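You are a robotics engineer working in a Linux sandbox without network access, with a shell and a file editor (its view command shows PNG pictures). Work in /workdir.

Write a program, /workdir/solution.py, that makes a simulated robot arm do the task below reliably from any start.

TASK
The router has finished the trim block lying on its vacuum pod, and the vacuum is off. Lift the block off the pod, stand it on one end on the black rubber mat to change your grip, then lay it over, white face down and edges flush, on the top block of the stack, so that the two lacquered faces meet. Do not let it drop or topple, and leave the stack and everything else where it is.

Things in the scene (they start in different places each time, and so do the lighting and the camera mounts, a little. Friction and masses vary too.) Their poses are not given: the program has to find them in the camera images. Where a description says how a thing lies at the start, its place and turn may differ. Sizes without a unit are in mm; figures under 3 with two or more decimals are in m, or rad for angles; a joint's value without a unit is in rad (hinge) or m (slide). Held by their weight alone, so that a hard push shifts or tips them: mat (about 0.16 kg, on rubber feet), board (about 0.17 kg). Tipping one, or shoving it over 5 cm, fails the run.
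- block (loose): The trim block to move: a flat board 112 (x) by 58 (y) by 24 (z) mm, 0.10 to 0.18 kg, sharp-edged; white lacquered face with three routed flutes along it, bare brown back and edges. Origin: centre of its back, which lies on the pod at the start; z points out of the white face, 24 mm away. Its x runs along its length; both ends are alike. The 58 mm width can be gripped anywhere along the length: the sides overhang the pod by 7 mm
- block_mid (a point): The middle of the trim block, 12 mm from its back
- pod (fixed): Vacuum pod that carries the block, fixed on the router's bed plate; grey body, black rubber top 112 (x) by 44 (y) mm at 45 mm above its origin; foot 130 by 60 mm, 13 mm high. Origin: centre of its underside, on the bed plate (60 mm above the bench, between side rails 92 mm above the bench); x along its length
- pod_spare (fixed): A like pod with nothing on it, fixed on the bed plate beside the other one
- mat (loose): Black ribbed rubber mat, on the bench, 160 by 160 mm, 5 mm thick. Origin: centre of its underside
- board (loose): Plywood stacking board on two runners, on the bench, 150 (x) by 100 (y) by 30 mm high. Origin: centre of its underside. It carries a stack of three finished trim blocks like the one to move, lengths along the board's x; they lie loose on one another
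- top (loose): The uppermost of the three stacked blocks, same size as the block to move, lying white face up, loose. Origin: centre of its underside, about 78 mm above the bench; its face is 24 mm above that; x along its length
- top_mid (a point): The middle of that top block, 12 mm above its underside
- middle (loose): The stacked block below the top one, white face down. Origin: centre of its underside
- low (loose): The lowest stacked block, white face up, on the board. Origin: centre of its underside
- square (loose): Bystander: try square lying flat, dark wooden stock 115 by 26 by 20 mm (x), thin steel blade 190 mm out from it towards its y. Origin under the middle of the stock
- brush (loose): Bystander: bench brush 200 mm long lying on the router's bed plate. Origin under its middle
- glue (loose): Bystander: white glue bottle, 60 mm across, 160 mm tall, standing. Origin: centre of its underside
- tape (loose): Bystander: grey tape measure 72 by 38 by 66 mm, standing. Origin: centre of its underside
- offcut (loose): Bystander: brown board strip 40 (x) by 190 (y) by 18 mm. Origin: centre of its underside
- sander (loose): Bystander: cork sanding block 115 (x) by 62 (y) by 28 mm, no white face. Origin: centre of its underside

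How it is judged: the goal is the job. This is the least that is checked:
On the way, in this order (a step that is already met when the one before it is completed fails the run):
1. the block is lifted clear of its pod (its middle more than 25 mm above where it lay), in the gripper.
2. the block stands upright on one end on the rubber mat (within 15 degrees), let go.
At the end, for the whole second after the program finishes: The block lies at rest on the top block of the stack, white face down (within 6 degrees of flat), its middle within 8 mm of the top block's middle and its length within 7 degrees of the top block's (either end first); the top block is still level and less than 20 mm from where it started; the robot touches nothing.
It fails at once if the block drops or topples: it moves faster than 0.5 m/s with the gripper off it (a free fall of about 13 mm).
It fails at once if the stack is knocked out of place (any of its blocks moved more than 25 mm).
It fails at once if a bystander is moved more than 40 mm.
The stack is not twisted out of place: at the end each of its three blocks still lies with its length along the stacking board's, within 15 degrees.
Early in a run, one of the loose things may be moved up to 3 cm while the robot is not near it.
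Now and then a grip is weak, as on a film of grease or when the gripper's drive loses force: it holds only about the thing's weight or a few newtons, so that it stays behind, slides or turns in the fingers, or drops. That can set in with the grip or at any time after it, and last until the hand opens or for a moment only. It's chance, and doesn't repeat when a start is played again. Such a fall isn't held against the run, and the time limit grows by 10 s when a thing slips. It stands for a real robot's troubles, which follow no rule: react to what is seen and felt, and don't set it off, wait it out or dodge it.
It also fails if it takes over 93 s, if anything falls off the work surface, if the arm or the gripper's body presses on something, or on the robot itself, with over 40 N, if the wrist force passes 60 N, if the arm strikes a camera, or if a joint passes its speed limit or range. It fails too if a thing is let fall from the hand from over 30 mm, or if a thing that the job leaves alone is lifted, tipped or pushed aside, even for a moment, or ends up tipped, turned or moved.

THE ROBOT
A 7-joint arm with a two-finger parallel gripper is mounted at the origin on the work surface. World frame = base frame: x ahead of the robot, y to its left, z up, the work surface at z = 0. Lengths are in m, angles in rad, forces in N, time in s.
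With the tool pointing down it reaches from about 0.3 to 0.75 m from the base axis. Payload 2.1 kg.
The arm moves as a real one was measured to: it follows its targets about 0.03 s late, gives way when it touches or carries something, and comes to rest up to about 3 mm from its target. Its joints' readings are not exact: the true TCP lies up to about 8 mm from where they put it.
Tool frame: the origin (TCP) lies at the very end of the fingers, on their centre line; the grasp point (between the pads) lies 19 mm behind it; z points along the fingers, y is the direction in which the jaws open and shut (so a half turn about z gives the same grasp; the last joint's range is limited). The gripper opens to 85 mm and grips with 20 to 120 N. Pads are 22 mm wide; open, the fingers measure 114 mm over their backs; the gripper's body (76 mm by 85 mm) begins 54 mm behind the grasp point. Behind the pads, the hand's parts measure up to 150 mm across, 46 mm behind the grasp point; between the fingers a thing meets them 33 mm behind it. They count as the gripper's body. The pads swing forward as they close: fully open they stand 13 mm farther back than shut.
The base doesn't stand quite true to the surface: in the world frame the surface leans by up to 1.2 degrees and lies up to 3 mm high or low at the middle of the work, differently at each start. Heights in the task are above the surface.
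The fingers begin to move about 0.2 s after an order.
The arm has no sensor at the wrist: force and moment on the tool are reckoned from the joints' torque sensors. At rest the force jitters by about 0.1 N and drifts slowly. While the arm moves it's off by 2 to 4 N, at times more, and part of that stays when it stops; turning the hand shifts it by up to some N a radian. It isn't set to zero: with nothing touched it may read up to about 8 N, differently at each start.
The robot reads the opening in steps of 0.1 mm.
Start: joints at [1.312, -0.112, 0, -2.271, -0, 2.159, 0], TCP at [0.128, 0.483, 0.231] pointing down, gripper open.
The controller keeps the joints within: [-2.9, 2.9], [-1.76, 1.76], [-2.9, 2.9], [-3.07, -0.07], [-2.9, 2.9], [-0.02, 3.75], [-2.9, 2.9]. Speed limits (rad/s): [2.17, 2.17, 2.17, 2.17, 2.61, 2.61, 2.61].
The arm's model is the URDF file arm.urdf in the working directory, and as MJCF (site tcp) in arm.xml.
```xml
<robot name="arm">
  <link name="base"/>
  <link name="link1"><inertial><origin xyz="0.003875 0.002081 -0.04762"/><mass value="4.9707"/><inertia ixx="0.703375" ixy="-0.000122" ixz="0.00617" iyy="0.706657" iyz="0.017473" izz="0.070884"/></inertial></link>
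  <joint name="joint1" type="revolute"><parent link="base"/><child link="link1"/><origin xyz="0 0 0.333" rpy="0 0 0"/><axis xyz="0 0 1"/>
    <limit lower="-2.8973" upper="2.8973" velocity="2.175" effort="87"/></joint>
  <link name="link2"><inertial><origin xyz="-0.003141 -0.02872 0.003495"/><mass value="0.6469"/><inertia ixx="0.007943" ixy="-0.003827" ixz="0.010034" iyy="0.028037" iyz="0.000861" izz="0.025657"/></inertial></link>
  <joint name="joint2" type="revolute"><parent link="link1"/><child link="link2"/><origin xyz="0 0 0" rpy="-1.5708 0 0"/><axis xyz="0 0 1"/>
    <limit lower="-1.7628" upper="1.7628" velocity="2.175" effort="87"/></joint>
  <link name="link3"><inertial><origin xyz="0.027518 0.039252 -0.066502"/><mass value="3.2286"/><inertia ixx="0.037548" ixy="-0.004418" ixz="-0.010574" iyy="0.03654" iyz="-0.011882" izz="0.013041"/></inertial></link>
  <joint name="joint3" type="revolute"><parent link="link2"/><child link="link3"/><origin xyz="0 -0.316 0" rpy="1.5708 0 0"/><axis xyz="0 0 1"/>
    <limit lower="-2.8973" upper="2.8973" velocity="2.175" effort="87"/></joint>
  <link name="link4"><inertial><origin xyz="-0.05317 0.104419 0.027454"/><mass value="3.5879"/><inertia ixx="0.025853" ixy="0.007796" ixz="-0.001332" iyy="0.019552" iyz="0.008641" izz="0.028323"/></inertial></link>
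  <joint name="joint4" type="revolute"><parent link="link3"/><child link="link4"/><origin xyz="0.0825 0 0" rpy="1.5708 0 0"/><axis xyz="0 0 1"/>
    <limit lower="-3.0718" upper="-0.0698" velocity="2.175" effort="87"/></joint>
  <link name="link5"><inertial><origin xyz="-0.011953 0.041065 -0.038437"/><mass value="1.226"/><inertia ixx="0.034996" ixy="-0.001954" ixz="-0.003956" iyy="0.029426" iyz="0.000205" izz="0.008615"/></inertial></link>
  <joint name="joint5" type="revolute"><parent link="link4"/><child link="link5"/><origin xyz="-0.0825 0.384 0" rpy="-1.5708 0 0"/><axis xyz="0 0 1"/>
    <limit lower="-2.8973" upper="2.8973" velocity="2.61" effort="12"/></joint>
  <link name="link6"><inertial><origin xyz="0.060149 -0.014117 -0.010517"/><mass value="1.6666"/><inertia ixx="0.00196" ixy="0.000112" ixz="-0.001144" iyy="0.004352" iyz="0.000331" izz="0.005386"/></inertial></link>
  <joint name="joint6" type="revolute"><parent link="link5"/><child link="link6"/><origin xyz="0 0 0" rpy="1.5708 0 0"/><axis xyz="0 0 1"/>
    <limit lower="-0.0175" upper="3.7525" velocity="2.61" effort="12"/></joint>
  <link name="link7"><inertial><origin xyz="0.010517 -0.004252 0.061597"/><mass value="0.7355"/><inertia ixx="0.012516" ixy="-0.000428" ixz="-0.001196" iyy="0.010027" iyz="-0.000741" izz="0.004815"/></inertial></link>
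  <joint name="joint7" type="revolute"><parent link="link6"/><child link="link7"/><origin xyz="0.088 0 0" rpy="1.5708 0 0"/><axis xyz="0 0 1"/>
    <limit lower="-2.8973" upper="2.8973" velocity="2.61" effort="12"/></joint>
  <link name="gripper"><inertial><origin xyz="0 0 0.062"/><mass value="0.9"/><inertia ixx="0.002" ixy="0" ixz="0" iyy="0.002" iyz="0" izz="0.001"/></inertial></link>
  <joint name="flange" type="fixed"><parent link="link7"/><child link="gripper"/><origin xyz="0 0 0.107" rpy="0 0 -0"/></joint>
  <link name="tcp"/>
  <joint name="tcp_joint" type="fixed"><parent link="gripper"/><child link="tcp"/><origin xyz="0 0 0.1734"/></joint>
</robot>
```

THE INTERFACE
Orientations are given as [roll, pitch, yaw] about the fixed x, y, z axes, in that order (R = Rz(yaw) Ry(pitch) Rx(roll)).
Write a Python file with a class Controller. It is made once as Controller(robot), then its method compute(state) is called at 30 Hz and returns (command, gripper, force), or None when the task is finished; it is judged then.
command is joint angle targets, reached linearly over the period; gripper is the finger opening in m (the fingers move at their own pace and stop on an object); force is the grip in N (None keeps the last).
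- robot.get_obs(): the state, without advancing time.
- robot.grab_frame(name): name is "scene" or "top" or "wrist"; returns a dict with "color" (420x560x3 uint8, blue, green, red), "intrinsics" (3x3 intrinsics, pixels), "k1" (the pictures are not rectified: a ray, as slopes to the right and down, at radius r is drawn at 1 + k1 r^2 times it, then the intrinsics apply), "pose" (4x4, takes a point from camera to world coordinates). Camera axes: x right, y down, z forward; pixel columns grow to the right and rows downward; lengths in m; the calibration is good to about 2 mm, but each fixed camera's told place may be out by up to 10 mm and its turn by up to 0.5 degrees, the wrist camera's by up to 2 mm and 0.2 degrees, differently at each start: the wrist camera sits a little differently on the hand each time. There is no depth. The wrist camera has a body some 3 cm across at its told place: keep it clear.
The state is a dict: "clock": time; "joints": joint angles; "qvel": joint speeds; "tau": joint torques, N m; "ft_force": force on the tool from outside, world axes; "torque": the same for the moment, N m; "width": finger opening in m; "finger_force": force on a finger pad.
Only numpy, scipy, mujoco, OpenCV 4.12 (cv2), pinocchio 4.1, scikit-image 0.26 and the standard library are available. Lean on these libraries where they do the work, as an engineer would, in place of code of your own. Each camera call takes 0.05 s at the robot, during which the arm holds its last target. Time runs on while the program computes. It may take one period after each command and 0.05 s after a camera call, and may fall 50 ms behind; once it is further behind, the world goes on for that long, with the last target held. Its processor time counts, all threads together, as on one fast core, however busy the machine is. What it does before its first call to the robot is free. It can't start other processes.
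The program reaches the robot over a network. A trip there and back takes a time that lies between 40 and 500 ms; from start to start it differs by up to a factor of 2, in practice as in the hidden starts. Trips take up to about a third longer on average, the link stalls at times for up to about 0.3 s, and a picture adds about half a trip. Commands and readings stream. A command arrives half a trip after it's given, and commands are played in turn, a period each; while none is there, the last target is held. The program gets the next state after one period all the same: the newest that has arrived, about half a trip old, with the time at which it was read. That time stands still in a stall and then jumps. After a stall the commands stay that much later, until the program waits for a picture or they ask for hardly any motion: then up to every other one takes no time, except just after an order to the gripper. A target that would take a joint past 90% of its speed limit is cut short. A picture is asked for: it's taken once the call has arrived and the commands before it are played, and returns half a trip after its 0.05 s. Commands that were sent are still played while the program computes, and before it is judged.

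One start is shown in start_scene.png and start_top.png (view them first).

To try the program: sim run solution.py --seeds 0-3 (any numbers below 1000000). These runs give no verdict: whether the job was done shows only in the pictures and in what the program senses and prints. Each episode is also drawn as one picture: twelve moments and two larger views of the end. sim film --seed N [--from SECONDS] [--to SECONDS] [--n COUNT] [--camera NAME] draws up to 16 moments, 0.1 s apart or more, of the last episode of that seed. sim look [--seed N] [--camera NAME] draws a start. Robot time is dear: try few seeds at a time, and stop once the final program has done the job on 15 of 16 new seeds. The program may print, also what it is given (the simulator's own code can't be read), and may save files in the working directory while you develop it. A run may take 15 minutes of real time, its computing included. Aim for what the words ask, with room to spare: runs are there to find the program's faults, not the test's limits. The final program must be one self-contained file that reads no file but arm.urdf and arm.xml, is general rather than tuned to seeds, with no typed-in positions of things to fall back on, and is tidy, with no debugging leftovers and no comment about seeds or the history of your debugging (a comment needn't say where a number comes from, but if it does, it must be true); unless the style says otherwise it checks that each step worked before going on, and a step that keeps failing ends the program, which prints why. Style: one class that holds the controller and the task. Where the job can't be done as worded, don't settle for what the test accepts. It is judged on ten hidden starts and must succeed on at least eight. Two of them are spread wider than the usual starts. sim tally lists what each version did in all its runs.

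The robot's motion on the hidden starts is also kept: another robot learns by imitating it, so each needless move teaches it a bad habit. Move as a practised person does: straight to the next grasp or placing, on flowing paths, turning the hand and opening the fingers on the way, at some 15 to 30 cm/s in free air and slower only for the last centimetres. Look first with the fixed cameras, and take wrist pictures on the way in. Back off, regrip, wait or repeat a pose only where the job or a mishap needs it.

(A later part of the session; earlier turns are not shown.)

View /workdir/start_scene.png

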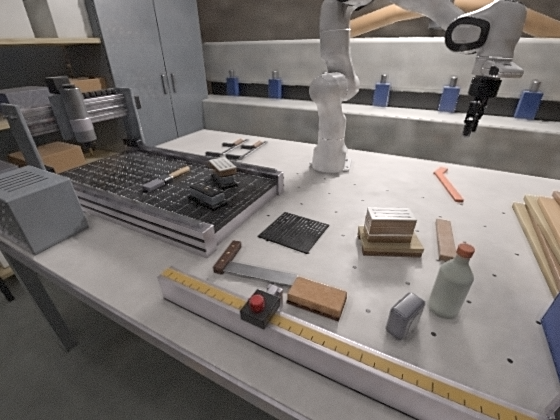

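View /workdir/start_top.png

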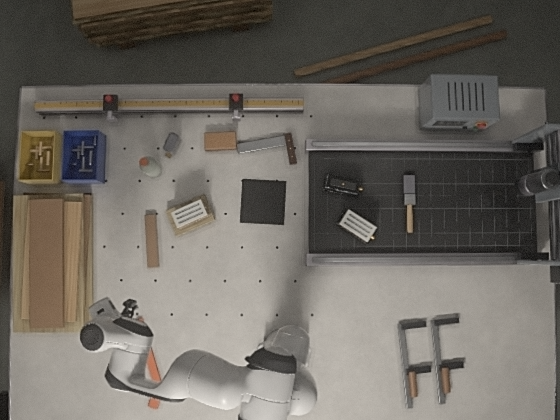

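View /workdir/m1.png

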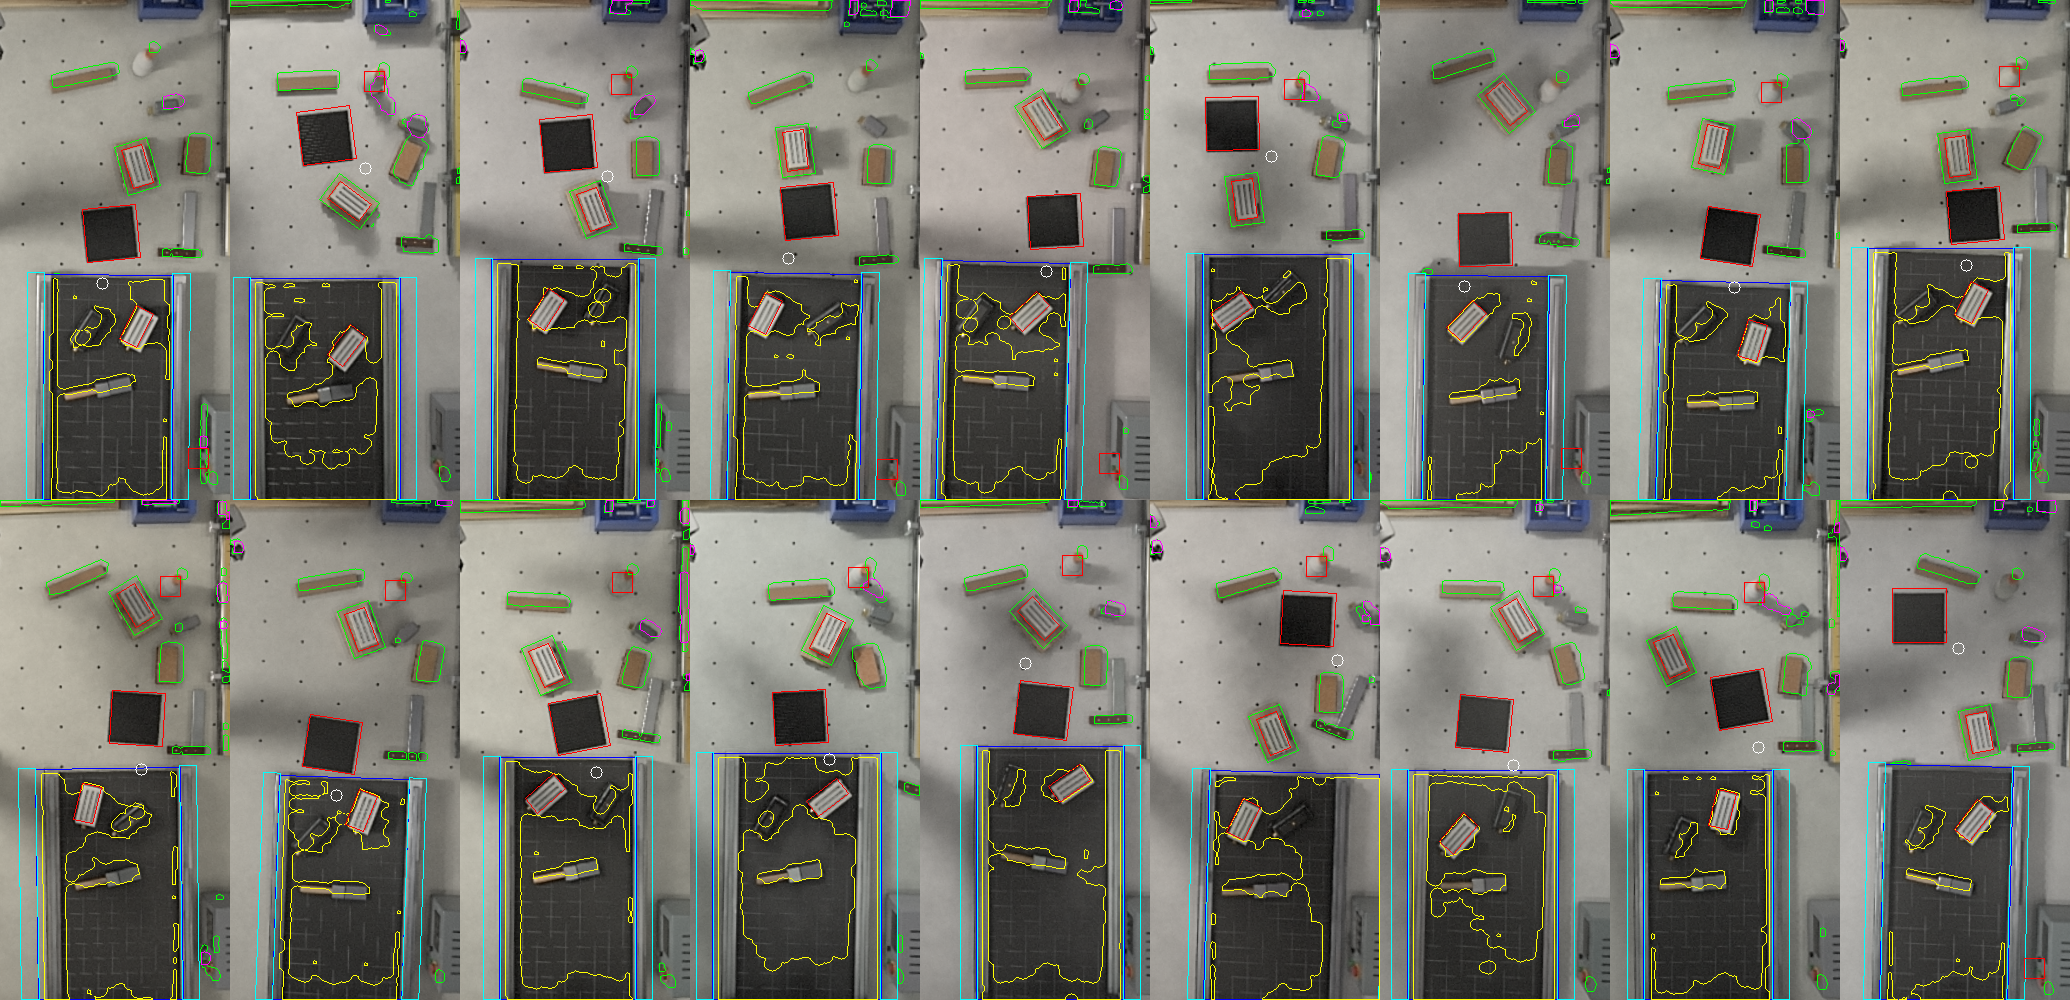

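```bash
cd /workdir; python - <<'E'
s=open('solution.py').read()
def rep(a,b):
    global s
    assert s.count(a)==1,a
    s=s.replace(a,b)
rep('''CELL, PLAN_ORIGIN, PLAN_SIZE = 0.003, np.array([0.18, -0.80]), (230, 500)
''','''CELL, PLAN_ORIGIN, PLAN_SIZE = 0.003, np.array([0.18, -0.80]), (230, 500)
PLAN_POINTS = (np.dstack(np.meshgrid(*map(np.arange, PLAN_SIZE))) * CELL + PLAN_ORIGIN).astype(np.float32)
WITHIN_REACH = np.linalg.norm(PLAN_POINTS, axis=2) < 0.95
''')
rep('''    cells = np.dstack(np.meshgrid(*map(np.arange, PLAN_SIZE)))
    points = np.dstack([cells * CELL + PLAN_ORIGIN, np.full(cells.shape[:2], height)])
    pixels = project(frame, apply(np.linalg.inv(frame["pose"]), points).astype(np.float32))
    return sample(frame["color"], pixels).astype(np.float32)
''','''    to_camera = np.linalg.inv(frame["pose"]) @ pose(height * UP)
    points = cv2.transform(PLAN_POINTS, to_camera[:3, [0, 1, 3]])
    return sample(frame["color"], project(frame, points)).astype(np.float32)


def grey_of(image):
    return cv2.cvtColor(image, cv2.COLOR_BGR2GRAY)


def dark_areas(grey):
    """Mask of what is nearer in tone to the bed plate and the mat than to the bench."""
    dark, light = np.percentile(grey[::4, ::4], (12, 70))
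    return cv2.blur(grey, (5, 5)) < np.sqrt(dark * light)
''')
rep('''        grey = bench.mean(axis=2)
        dark = cv2.blur(grey, (5, 5)) < 0.6 * np.percentile(grey, 70)
        self.mat, score = self.find_mat(frame, morph(dark, cv2.MORPH_ERODE, 21) & morph(~dark, cv2.MORPH_DILATE, 63))
''','''        grey = grey_of(bench)
        dark = dark_areas(grey).astype(np.float32)
        self.mat, score = self.find_mat(frame, cv2.blur(dark, (35, 35)) - cv2.blur(dark, (91, 91)) > 0.3)
''')
rep("self.find_face(frame, ~(bed | rails), STACK_TOP)","self.find_face(frame, open_bench, STACK_TOP)")
rep("self.find_bottle(frame, ~(bed | rails))","self.find_bottle(frame, open_bench)")
rep('''        block, block_score =''','''        open_bench = WITHIN_REACH & ~(bed | rails)
        block, block_score =''')
rep('''        shaded = grey < 0.72 * cv2.medianBlur(grey.astype(np.uint8), 71)
        loose = morph(wooden | shaded, cv2.MORPH_OPEN, 6) & ~(bed | rails)
''','''        darker = grey < 0.8 * cv2.medianBlur(grey.astype(np.uint8), 61)
        loose = morph(wooden | darker, cv2.MORPH_OPEN, 6) & open_bench
''')
rep('''        plate = cv2.blur(plan_view(frame, POD_TOP).mean(axis=2), (3, 3))
        on_plate = np.abs(plate / np.median(plate[bed]) - 1) > 0.2
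        on_plate = morph(morph(on_plate & morph(bed, cv2.MORPH_ERODE, 11), cv2.MORPH_OPEN, 4), cv2.MORPH_CLOSE, 11)
''','''        plate = cv2.medianBlur(grey_of(plan_view(frame, POD_TOP)).astype(np.uint8), 3)
        on_plate = np.abs(plate / cv2.medianBlur(plate, 61).clip(1) - 1) > 0.17
        on_plate = morph(on_plate & morph(bed, cv2.MORPH_ERODE, 15), cv2.MORPH_OPEN, 3)
        on_plate = morph(on_plate, cv2.MORPH_CLOSE, 15)
''')
rep("plan_view(frame, 2 * MAT[2]).mean(axis=2)","grey_of(plan_view(frame, 2 * MAT[2]))")
rep("plan_view(frame, height).mean(axis=2)","grey_of(plan_view(frame, height))")
rep('''        grooves = cv2.blur(grooves * (grey > 0.3 * np.percentile(grey, 70)), (13, 13))
''','''        grooves = cv2.blur(grooves * ~dark_areas(grey), (13, 13))
''')
rep('''        grey = cv2.blur(plan_view(frame, BED_TOP).mean(axis=2), (5, 5))
        dark = (grey < 0.6 * np.percentile(grey, 70)) & ~footprint(self.mat, MAT + 0.01)
''','''        dark = dark_areas(grey_of(plan_view(frame, BED_TOP))) & ~footprint(self.mat, MAT + 0.01)
''')
open('solution.py','w').write(s)
E
sed -i "s/al=np.ones(PLAN_SIZE\[::-1\],bool)/al=WITHIN_REACH/; s/out.append(im\[::-1\])/out.append(im[::-1].astype(np.uint8))/" dev/top_test.py
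python dev/top_test.py | cut -c1-100
cat > dev/run.sh <<'E'
#!/bin/bash
cd /workdir; cat solution.py dev/wrap.py $2 > dev/dbg.py; sim run dev/dbg.py --seeds $1
E
chmod +x dev/run.sh; dev/run.sh 0
```

View /workdir/m1.png

```text
6 0.24 0.16 [ 0.59 -0.28] [0.59 0.2 ] [ 0.51 -0.  ] [0.95 0.91 0.86 0.11] 5.5 [ 0.02  0.73 -0.2  -1.
7 0.28 0.18 [ 0.53 -0.34] [0.54 0.09] [0.47 0.29] [0.96 0.84 0.89 0.11] 5.6 [-0.1   0.7  -0.19 -1.58
8 0.25 0.16 [ 0.44 -0.23] [0.58 0.07] [0.5  0.27] [0.97 0.78 0.9  0.12] 5.7 [-0.03  0.37 -0.09 -2.1 
9 0.25 0.19 [ 0.41 -0.24] [0.49 0.25] [0.54 0.06] [0.96 0.86 0.88 0.12] 6.3 [-0.09  0.26 -0.05 -2.27
10 0.28 0.19 [ 0.51 -0.24] [0.55 0.34] [0.59 0.03] [0.95 0.8  0.85 0.14] 5.8 [-0.01  0.67 -0.15 -1.6
11 0.26 0.18 [ 0.42 -0.23] [0.46 0.1 ] [0.43 0.33] [0.96 0.83 0.87 0.13] 5.8 [-0.08  0.5  -0.1  -1.8
12 0.25 0.16 [ 0.44 -0.26] [0.56 0.39] [ 0.49 -0.02] [0.94 0.89 0.8  0.1 ] 6.1 [-0.08  0.47 -0.11 -1
13 0.25 0.19 [ 0.61 -0.32] [0.49 0.26] [ 0.54 -0.01] [0.96 0.83 0.88 0.11] 5.7 [-0.03  0.69 -0.21 -1
14 0.26 0.18 [ 0.57 -0.21] [0.53 0.23] [0.59 0.05] [0.96 0.86 0.85 0.11] 6.2 [ 0.11  0.66 -0.17 -1.6
15 0.27 0.19 [ 0.44 -0.21] [0.59 0.38] [0.59 0.04] [0.95 0.83 0.83 0.12] 5.2 [-0.03  0.22 -0.03 -2.3
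16 0.26 0.16 [ 0.57 -0.23] [0.57 0.31] [ 0.49 -0.04] [0.95 0.85 0.88 0.11] 5.6 [ 0.08  0.61 -0.17 -1
17 0.25 0.16 [ 0.43 -0.18] [0.44 0.2 ] [0.54 0.02] [0.95 0.81 0.91 0.14] 6.0 [ 0.02  0.47 -0.09 -1.9
18 0.24 0.21 [ 0.59 -0.19] [0.59 0.29] [0.51 0.05] [0.97 0.85 0.89 0.1 ] 6.4 [-0.62  0.35  0.05 -2.1
19 0.27 0.09 [ 0.63 -0.15] [0.53 0.34] [0.55 0.07] [0.97 0.82 0.79 0.11] 5.9 [-0.49  0.36  0.05 -2.1
20 0.26 0.15 [ 0.46 -0.26] [ 0.55 -0.  ] [0.65 0.34] [0.97 0.81 0.89 0.13] 6.1 [-0.06  0.38 -0.1  -2
21 0.27 0.16 [ 0.41 -0.3 ] [0.59 0.34] [0.49 0.03] [0.96 0.75 0.83 0.1 ] 5.5 [-0.16  0.4  -0.11 -2.0
22 0.33 0.59 [ 0.52 -0.23] [0.36 0.23] [0.57 0.1 ] [0.96 0.82 0.89 0.12] 5.5 [ 0.02  0.4  -0.11 -2.0
23 0.25 0.18 [ 0.58 -0.26] [0.6 0. ] [0.42 0.35] [0.97 0.85 0.84 0.11] 5.7 [ 0.02  0.8  -0.19 -1.4  
seed 0: ran (19.49 s, 0.64 s of it while the program computed)
  peaks (forces smoothed over 0.04 s; joint_speed as a share of its limit): {'wrist_N': 10.91, 'joint_speed': 0.64}
  printed:
    log 283381
    0.00 approach
       slow 0.49 in approach
       fit block q=0.98 d=[ 3.5 -3.  -0.1] r=[ 1.3 -0.4  0.4] at [ 591.5 -284.   116.9] 331ms
    4.84 grip
       slow 0.35 in grip
    6.39 carry
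    8.30 place
       fit block q=0.95 d=[ 0.3 -0.  -1.9] r=[ 0.2  0.1 -0.1] at [515.4  -5.9  90.2] 43ms
       fit mat q=0.85 d=[ -0.8 -14.9   2.3] r=[-0.1 -0.8  0.3] at [515.7 -19.9   4.8] 63ms
    8.74 set_down
    11.63 release q=[-0.37, 0.37, 0.07, -2.17, 0.78, 2.14, -2.45] gap=51
    12.18 approach
       fit block q=0.73 d=[-1.7  7.  -2.4] r=[-0.1  0.2  0.7] at [511.6 -12.6  62.8] 42ms
    14.38 grip
    15.57 carry
       WEAK True 15.88 12.7 w=0.0577
       WEAK False 16.07 89.3 w=0.0559
    17.43 place
       fit block q=0.47 d=[-0.1  2.2 -0.2] r=[0.7 0.1 0. ] at [593.5 196.8 167. ] 40ms
       fit block q=0.43 d=[-0.1  1.9  4.1] r=[5.6 1.4 0.1] at [593.5 196.6 171.3] 306ms
    Giving up: the hand holds something, but the block is not to be made out in it
       slow 0.36 in place
seed 0 drawn, picture: /workdir/pics/film_3_0.png
1 run
```

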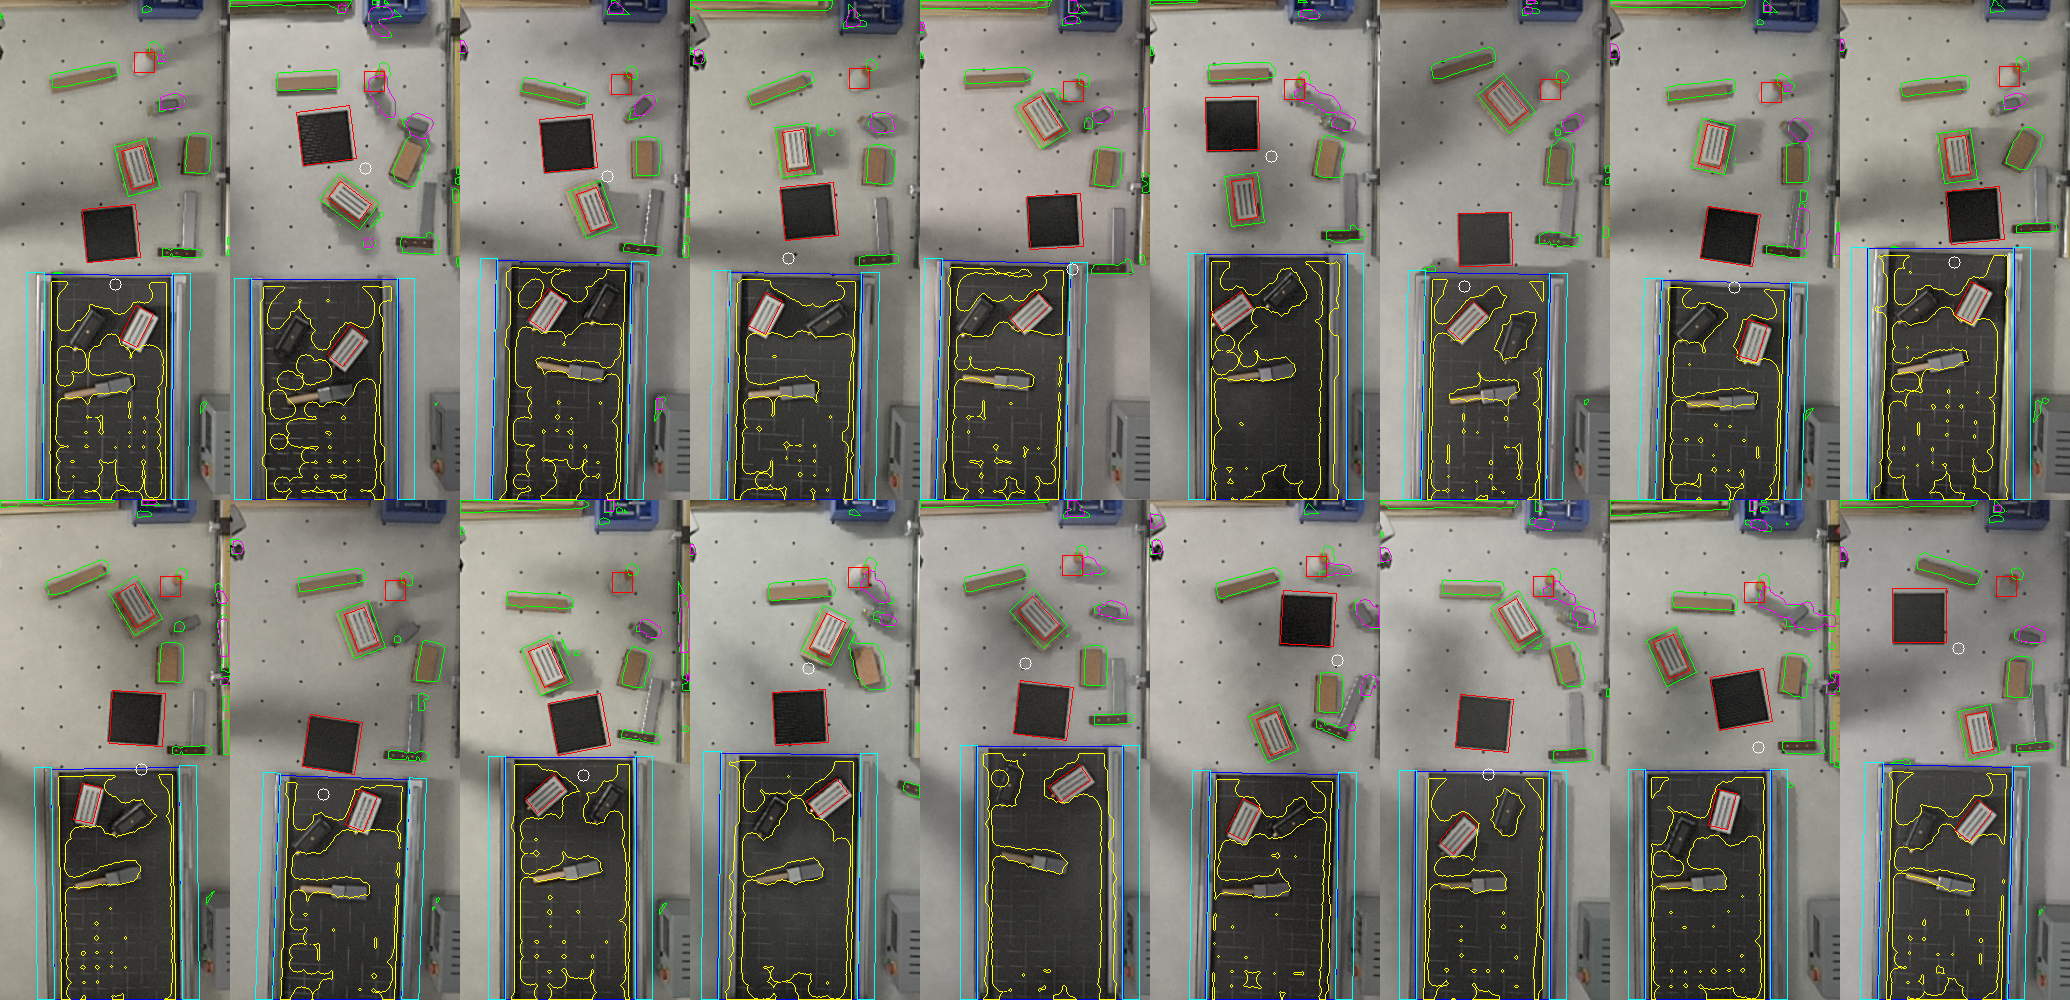

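```bash
cd /workdir; cat > dev/show.py <<'E'
import sys,pickle,time; sys.path.insert(0,'.')
from solution import *
np.set_printoptions(precision=1,suppress=True,linewidth=170)
def mkview(c,fr,scr):
    class R:
        def grab_frame(s,n): return fr
        def get_obs(s): return {}
    c.robot=R(); v=c.look('top'); v.screens=scr; return v
def draw(c,F,refit=True,zoom=2,crop=(80,20,480,400)):
    v=mkview(c,F['frame'],F['vscreens']); m=c.mat_edges if F['name']=='mat' else c.block_edges
    t=time.process_time()
    T,q=locate(v,m,F['guess'],F['ranges'],F['pivot'],F['screens']) if refit else (F['T'],F['q'])
    print(F['name'],f"{F['q']:.2f}->{q:.2f}",'d',(T-F['guess'])[:3,3]*1000,np.degrees(rotation_between(F['guess'],T)),'vs old',(T-F['T'])[:3,3]*1000,f'{(time.process_time()-t)*1000:.0f}ms')
    im=cv2.resize(F['frame']['color'],None,fx=zoom,fy=zoom,interpolation=cv2.INTER_CUBIC)
    px,n,seen=outline(v,m,T[None]); seen=seen[0]; hid=hidden(v.frame['pose'][:3,3],apply(T,m.point),[*F['screens'],*v.screens])
    off,found=nearest_edges(v,m,px[0],n[0],2)
    for p,nn,s,h,o,f in zip(px[0],n[0],seen,hid,off,found):
        if s:
            col=(255,0,0) if h else (0,255,0) if f and abs(o)<1.2 else (0,0,255)
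            cv2.circle(im,tuple(np.rint(((p+.5)*zoom-.5)*8).astype(int).tolist()),12,col,-1,cv2.LINE_AA,3)
    x0,y0,x1,y1=[int(k*zoom) for k in crop]; im=im[y0:y1,x0:x1].copy()
    cv2.putText(im,f'{q:.2f}',(5,20),0,.7,(0,255,255),2)
    return im
def tile(ims,n):
    ims=ims+[ims[0]*0]*(-len(ims)%n)
    cv2.imwrite('m1.png',np.vstack([np.hstack(ims[i:i+n]) for i in range(0,len(ims),n)]))
if __name__=='__main__':
    c=Controller(None); ims=[]
    for a in sys.argv[1:]:
        k,*idx=a.split(':'); L=pickle.load(open(f'dev/logs/{k}.pkl','rb'))
        ims+=[draw(c,F,zoom=1.6) for i,F in enumerate(L['fits']) if not idx or str(i) in idx]
    tile(ims,3)
E
cat > dev/trace.py <<'E'
import sys,pickle; sys.path.insert(0,'.')
from solution import *
np.set_printoptions(precision=1,suppress=True,linewidth=170)
c=Controller(None); L=pickle.load(open(f'dev/logs/{sys.argv[1]}.pkl','rb'))
for st,q,w,ph in L['states'][::int(sys.argv[4]) if len(sys.argv)>4 else 2]:
    if float(sys.argv[2])<=st['clock']<=float(sys.argv[3]):
        print(f"{st['clock']:.2f} {ph[:7]:7} cmd",c.forward(q)[:3,3]*1000,'act',c.forward(st['joints'])[:3,3]*1000,'F',st['ft_force'],f"w {w*1000:.0f} {st['width']*1000:.1f} ff {st['finger_force']:.0f}")
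E
python dev/show.py 283381; python dev/trace.py 283381 5.4 7.2 3;python dev/trace.py 283381 8.5 12.6;python dev/trace.py 283381 14.7 16.6
```

View /workdir/m1.png

View /workdir/pics/film_3_0.png

```text
block 0.98->0.98 d [ 3.5 -3.  -0.1] [ 1.3 -0.4  0.4] vs old [0. 0. 0.] 575ms
block 0.95->0.95 d [ 0.3 -0.  -1.9] [ 0.2  0.1 -0.1] vs old [0. 0. 0.] 38ms
mat 0.85->0.85 d [ -0.8 -14.9   2.3] [-0.1 -0.8  0.3] vs old [0. 0. 0.] 69ms
block 0.73->0.73 d [-1.7  7.  -2.4] [-0.1  0.2  0.7] vs old [0. 0. 0.] 39ms
block 0.47->0.47 d [-0.1  2.2 -0.2] [0.7 0.1 0. ] vs old [0. 0. 0.] 41ms
block 0.43->0.43 d [-0.1  1.9  4.1] [5.6 1.4 0.1] vs old [0. 0. 0.] 547ms
5.53 grip    cmd [ 597.8 -271.5  117.5] act [ 611.6 -238.2  146.2] F [ 2.5  0.4 -8.1] w 85 85.0 ff 0
5.62 grip    cmd [ 596.3 -274.4  114.7] act [ 602.8 -260.7  128.6] F [  0.1  -2.4 -11.8] w 85 85.0 ff 0
5.72 grip    cmd [ 596.  -275.   114.1] act [ 598.1 -272.7  118.8] F [  1.3  -4.5 -11.8] w 85 85.0 ff 0
6.20 grip    cmd [ 596.  -275.   114.1] act [ 595.4 -275.1  113.5] F [  2.4  -0.4 -10.2] w 0 83.6 ff 0
6.30 grip    cmd [ 596.  -275.   114.1] act [ 595.5 -274.9  113.5] F [  2.1  -0.5 -10.6] w 0 70.5 ff 0
6.39 carry   cmd [ 596.  -275.   114.2] act [ 595.5 -274.9  113.5] F [ 3.3 10.9  3.5] w 0 57.4 ff 27
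6.50 carry   cmd [ 596.  -274.9  116.5] act [ 595.9 -274.6  114. ] F [  1.9  -0.6 -11.2] w 0 56.6 ff 87
6.60 carry   cmd [ 595.5 -273.   126.5] act [ 595.8 -274.7  113.9] F [  1.9  -0.6 -10. ] w 0 56.6 ff 88
6.69 carry   cmd [ 592.3 -262.   142.9] act [ 595.8 -274.7  113.9] F [ 1.8 -0.6 -9.8] w 0 56.6 ff 88
6.78 carry   cmd [ 586.3 -241.5  155.2] act [ 595.9 -274.7  114. ] F [  1.6  -0.5 -11.6] w 0 56.6 ff 88
6.90 carry   cmd [ 581.3 -224.3  160.5] act [ 596.6 -274.6  118.2] F [  1.5  -0.6 -12.1] w 0 56.6 ff 88
6.99 carry   cmd [ 576.5 -207.7  163.5] act [ 596.3 -272.2  130.7] F [  1.7  -2.9 -13.2] w 0 56.6 ff 88
7.07 carry   cmd [ 571.1 -189.3  165.2] act [ 593.3 -261.   143.9] F [  0.9  -2.8 -12. ] w 0 56.6 ff 88
7.18 carry   cmd [ 565.7 -170.7  165.7] act [ 583.7 -226.7  158.4] F [ 1.   4.9 -9.2] w 0 56.6 ff 88
8.88 set_dow cmd [516.5  -1.8 105.4] act [516.2  -1.8 104.3] F [-0.8  0.9  0.1] w 0 56.6 ff 88
8.93 set_dow cmd [516.2  -3.4 104.1] act [516.2  -1.8 104.3] F [-0.8  1.   0.1] w 0 56.6 ff 88
9.02 set_dow cmd [515.8  -6.4 101.3] act [516.2  -1.8 104.3] F [-0.8  1.   0.3] w 0 56.6 ff 88
9.08 set_dow cmd [515.3  -9.8  97.2] act [516.2  -1.8 104.3] F [-1.   1.   0.2] w 0 56.6 ff 88
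9.15 set_dow cmd [515.  -12.4  92.5] act [516.2  -1.8 104.3] F [-0.9  1.   0.2] w 0 56.6 ff 88
9.20 set_dow cmd [514.8 -13.8  88.3] act [516.2  -1.9 104.3] F [-0.8  1.2  0.4] w 0 56.6 ff 88
9.27 set_dow cmd [514.7 -14.5  85.1] act [516.   -2.8 103.8] F [-0.7  2.   1.7] w 0 56.6 ff 88
9.35 set_dow cmd [514.7 -14.7  82.8] act [515.3  -6.6 100.7] F [0.6 1.9 1.4] w 0 56.6 ff 88
9.42 set_dow cmd [514.6 -14.9  81.2] act [514.1 -10.9  95.6] F [-0.7  0.5  0.2] w 0 56.6 ff 88
9.45 set_dow cmd [514.6 -14.9  79.9] act [513.4 -12.9  92.5] F [-1.4  0.4  0. ] w 0 56.6 ff 88
9.52 set_dow cmd [514.6 -15.   79. ] act [512.1 -15.3  86.6] F [-0.7 -0.4 -1.6] w 0 56.6 ff 88
9.62 set_dow cmd [514.6 -15.   78.1] act [512.2 -15.7  81.4] F [-0.8  0.2 -1.3] w 0 56.6 ff 88
9.68 set_dow cmd [514.6 -15.   77.4] act [512.7 -15.5  80.9] F [-1.  -0.  -0.3] w 0 56.6 ff 88
9.72 set_dow cmd [514.6 -15.   76.6] act [512.9 -15.5  81. ] F [-0.8 -0.1 -0.1] w 0 56.6 ff 88
9.78 set_dow cmd [514.6 -15.   75.9] act [513.1 -15.6  80.7] F [-1.  -0.5  0.2] w 0 56.6 ff 88
9.88 set_dow cmd [514.6 -15.   75.2] act [512.8 -15.7  78.8] F [-0.8 -0.4  0.3] w 0 56.6 ff 88
9.94 set_dow cmd [514.6 -15.   74.8] act [512.6 -15.8  77.5] F [-0.8 -0.5  0.7] w 0 56.6 ff 88
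9.98 set_dow cmd [514.6 -15.   74.6] act [512.7 -15.7  77.1] F [-3.7 -2.3  5.7] w 0 56.6 ff 88
10.07 set_dow cmd [514.6 -15.   74.5] act [512.8 -15.7  77.1] F [-1.9 -1.6  3.3] w 0 56.6 ff 88
10.14 set_dow cmd [514.6 -15.   74.5] act [512.8 -15.7  77. ] F [-2.5 -1.8  5. ] w 0 56.6 ff 88
10.22 set_dow cmd [514.6 -15.   74.5] act [512.8 -15.7  77. ] F [-2.9 -2.4  6.4] w 0 56.6 ff 88
10.28 set_dow cmd [514.6 -15.   74.5] act [512.8 -15.7  77. ] F [-3.  -2.7  7.2] w 0 56.6 ff 88
10.33 set_dow cmd [514.6 -15.   74.5] act [512.8 -15.7  77. ] F [-3.2 -2.5  7.5] w 0 56.6 ff 88
10.39 set_dow cmd [514.6 -15.   74.5] act [512.8 -15.7  77. ] F [-3.4 -2.5  7.7] w 0 56.6 ff 88
10.48 set_dow cmd [514.6 -15.   74.5] act [512.8 -15.7  77. ] F [-3.3 -2.5  8. ] w 0 56.6 ff 88
10.55 set_dow cmd [514.6 -15.   74.5] act [512.8 -15.7  77. ] F [-3.3 -2.4  7.9] w 0 56.6 ff 88
10.62 set_dow cmd [514.6 -15.   74.5] act [512.8 -15.7  77. ] F [-3.5 -2.5  8.1] w 0 56.6 ff 88
10.65 set_dow cmd [514.6 -15.   74.5] act [512.8 -15.7  77. ] F [-3.4 -2.4  8.1] w 0 56.6 ff 88
10.75 set_dow cmd [514.6 -15.   74.5] act [512.8 -15.7  77. ] F [-3.6 -2.4  8. ] w 0 56.6 ff 88
10.81 set_dow cmd [514.6 -15.   74.5] act [512.8 -15.7  77. ] F [-3.5 -2.5  8.1] w 0 56.6 ff 88
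10.88 set_dow cmd [514.6 -15.   74.5] act [512.8 -15.7  77. ] F [-3.5 -2.4  8.3] w 0 56.6 ff 88
10.93 set_dow cmd [514.6 -15.   74.5] act [512.8 -15.7  77. ] F [-3.4 -2.6  8. ] w 0 56.6 ff 88
11.00 set_dow cmd [514.6 -15.   74.4] act [512.8 -15.7  77. ] F [-3.3 -2.5  7.9] w 0 56.6 ff 88
11.08 set_dow cmd [514.6 -15.   74.1] act [512.8 -15.7  77. ] F [-3.4 -2.6  7.9] w 0 56.6 ff 88
11.14 set_dow cmd [514.6 -15.   73.6] act [512.8 -15.7  77. ] F [-3.6 -2.6  8.1] w 0 56.6 ff 88
11.22 set_dow cmd [514.6 -15.   73. ] act [512.8 -15.7  77. ] F [-3.6 -2.4  7.8] w 0 56.6 ff 88
11.28 set_dow cmd [514.6 -15.   72.6] act [512.8 -15.7  77. ] F [-3.4 -2.6  8. ] w 0 56.6 ff 88
11.33 set_dow cmd [514.6 -15.   72.5] act [512.8 -15.7  77. ] F [-3.6 -2.6  8.4] w 0 56.6 ff 88
11.39 set_dow cmd [514.6 -15.   72.5] act [512.8 -15.7  76.9] F [-3.9 -2.8  9.4] w 0 56.6 ff 88
11.45 set_dow cmd [514.6 -15.   72.5] act [512.8 -15.7  76.9] F [-4.4 -2.8 10.5] w 0 56.6 ff 88
11.55 set_dow cmd [514.6 -15.   72.5] act [512.8 -15.8  76.8] F [-4.6 -2.8 11.8] w 0 56.6 ff 88
11.62 set_dow cmd [514.6 -15.   72.5] act [512.8 -15.8  76.8] F [-4.9 -2.9 12. ] w 0 56.6 ff 88
11.67 release cmd [514.6 -15.   72.5] act [512.8 -15.8  76.8] F [-4.8 -3.1 12.2] w 85 56.6 ff 88
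11.75 release cmd [514.6 -15.   72.5] act [512.8 -15.8  76.8] F [-4.7 -3.1 12.2] w 85 56.6 ff 88
11.82 release cmd [514.6 -15.   72.5] act [512.8 -15.8  76.8] F [-4.6 -3.1 12. ] w 85 56.6 ff 88
11.84 release cmd [514.6 -15.   72.5] act [512.8 -15.8  76.8] F [-4.8 -3.1 12.2] w 85 56.6 ff 88
11.90 release cmd [514.6 -15.   72.5] act [512.8 -15.8  76.8] F [-4.6 -3.  12.1] w 85 56.6 ff 88
12.00 release cmd [514.6 -15.   72.5] act [512.8 -15.8  76.8] F [-4.7 -2.9 12.2] w 85 56.6 ff 88
12.07 release cmd [514.6 -15.   72.5] act [512.8 -15.8  76.8] F [-4.7 -2.9 12.2] w 85 56.6 ff 88
12.14 release cmd [514.6 -15.   72.5] act [512.9 -15.9  75.3] F [-0.7 -0.8  2.6] w 85 63.6 ff 0
12.22 approac cmd [514.6 -15.   72.5] act [512.6 -15.6  71.8] F [-1.2  0.1  0.7] w 85 73.9 ff 0
12.28 approac cmd [514.6 -14.9  73. ] act [512.5 -15.4  70.5] F [-1.6  0.3  0.8] w 85 82.7 ff 0
12.34 approac cmd [514.6 -14.6  74.2] act [513.1 -15.6  70.9] F [-1.6  0.7  1.9] w 85 85.0 ff 0
12.38 approac cmd [514.5 -14.2  76.3] act [513.7 -15.8  71.3] F [-1.8  0.4  2.4] w 85 85.0 ff 0
12.44 approac cmd [514.4 -13.5  79.1] act [514.  -15.9  71.6] F [-1.7  0.7  2. ] w 85 85.0 ff 0
12.50 approac cmd [514.3 -12.8  82.2] act [514.  -15.9  71.6] F [-1.5  0.5  2. ] w 85 85.0 ff 0
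12.60 approac cmd [514.2 -12.   85. ] act [514.5 -15.8  71.8] F [-1.5  0.6  1.3] w 85 85.0 ff 0
14.70 grip    cmd [511.5 -13.2  74.8] act [512.5  -1.4  92.8] F [-1.5 -0.5 -9. ] w 85 85.0 ff 0
14.77 grip    cmd [511.6 -14.9  73.3] act [512.   -1.7  91.4] F [-1.   0.2 -8. ] w 85 85.0 ff 0
14.84 grip    cmd [511.6 -15.5  72.8] act [510.8  -3.4  86. ] F [-1.5  0.2 -8.3] w 85 85.0 ff 0
14.91 grip    cmd [511.6 -15.5  72.8] act [509.8  -7.5  79.2] F [ -1.2  -1.  -10.3] w 0 85.0 ff 0
14.97 grip    cmd [511.6 -15.5  72.8] act [509.8 -12.2  74. ] F [ -1.3  -1.5 -11.6] w 0 85.0 ff 0
15.04 grip    cmd [511.6 -15.5  72.8] act [510.7 -14.9  72.5] F [ -1.2  -1.3 -10.3] w 0 85.0 ff 0
15.11 grip    cmd [511.6 -15.5  72.8] act [511.5 -15.8  72.8] F [-1.2 -1.3 -9.2] w 0 85.0 ff 0
15.18 grip    cmd [511.6 -15.5  72.8] act [511.5 -15.8  72.8] F [-1.6 -0.8 -9. ] w 0 85.0 ff 0
15.23 grip    cmd [511.6 -15.5  72.8] act [511.4 -15.8  72.7] F [-1.4 -1.3 -9.2] w 0 85.0 ff 0
15.29 grip    cmd [511.6 -15.5  72.8] act [511.4 -15.8  72.7] F [-1.6 -0.8 -9.2] w 0 85.0 ff 0
15.38 grip    cmd [511.6 -15.5  72.8] act [511.4 -15.8  72.7] F [-1.5 -1.  -9.3] w 0 81.5 ff 0
15.40 grip    cmd [511.6 -15.5  72.8] act [511.4 -15.8  72.7] F [-1.6 -1.  -9.2] w 0 78.3 ff 0
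15.47 grip    cmd [511.6 -15.5  72.8] act [511.4 -15.8  72.7] F [-1.6 -1.1 -9.4] w 0 68.2 ff 0
15.57 carry   cmd [511.6 -15.5  72.9] act [511.4 -16.   73.3] F [ -0.1   0.4 -10.5] w 0 56.0 ff 85
15.64 carry   cmd [511.6 -15.5  73.8] act [511.6 -15.4  73.2] F [  0.   -1.1 -10.6] w 0 56.0 ff 85
15.71 carry   cmd [511.7 -15.3  77.4] act [511.6 -15.4  73.1] F [-0.5 -0.5 -7.7] w 0 56.0 ff 85
15.77 carry   cmd [512.1 -14.2  85.3] act [511.6 -15.4  73.1] F [-0.5 -0.6 -7.9] w 0 56.0 ff 85
15.82 carry   cmd [513.7 -10.6  97.3] act [511.6 -15.4  73.1] F [ -0.4  -0.8 -10.3] w 0 57.3 ff 32
15.91 carry   cmd [516.9  -3.2 111.3] act [511.4 -15.4  72.9] F [-0.2 -0.4 -9.5] w 0 57.7 ff 11
15.97 carry   cmd [520.7   5.8 123.1] act [511.5 -15.4  73.1] F [ -1.   -0.6 -11. ] w 0 57.7 ff 10
16.03 carry   cmd [524.2  14.1 131.8] act [512.2 -15.2  74.9] F [ -0.6  -0.8 -12.3] w 0 57.7 ff 10
16.10 carry   cmd [527.8  22.5 139.4] act [513.7 -15.   81.5] F [ -0.7  -1.1 -13.7] w 0 55.9 ff 89
16.18 carry   cmd [531.9  31.9 146.8] act [515.3 -11.6  95.9] F [ -1.5  -2.6 -14. ] w 0 55.9 ff 89
16.23 carry   cmd [536.   41.6 153.4] act [516.   -4.1 109.7] F [ -3.5  -1.1 -10.6] w 0 55.9 ff 89
16.29 carry   cmd [540.1  51.2 159.3] act [516.9   7.2 122.8] F [ -4.3   1.2 -10.1] w 0 55.9 ff 89
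16.35 carry   cmd [544.1  60.6 164.4] act [520.3  17.6 133.7] F [-4.7  2.  -7.4] w 0 55.9 ff 89
16.40 carry   cmd [548.1  69.9 169.1] act [524.7  23.4 140.7] F [-2.   2.4 -7.8] w 0 55.9 ff 89
16.50 carry   cmd [552.   79.2 173.2] act [532.9  29.2 147.8] F [  0.7  -0.2 -10.2] w 0 55.9 ff 89
16.57 carry   cmd [556.   88.5 176.9] act [536.   38.6 150.7] F [ -0.6   1.2 -10.6] w 0 55.9 ff 89
```

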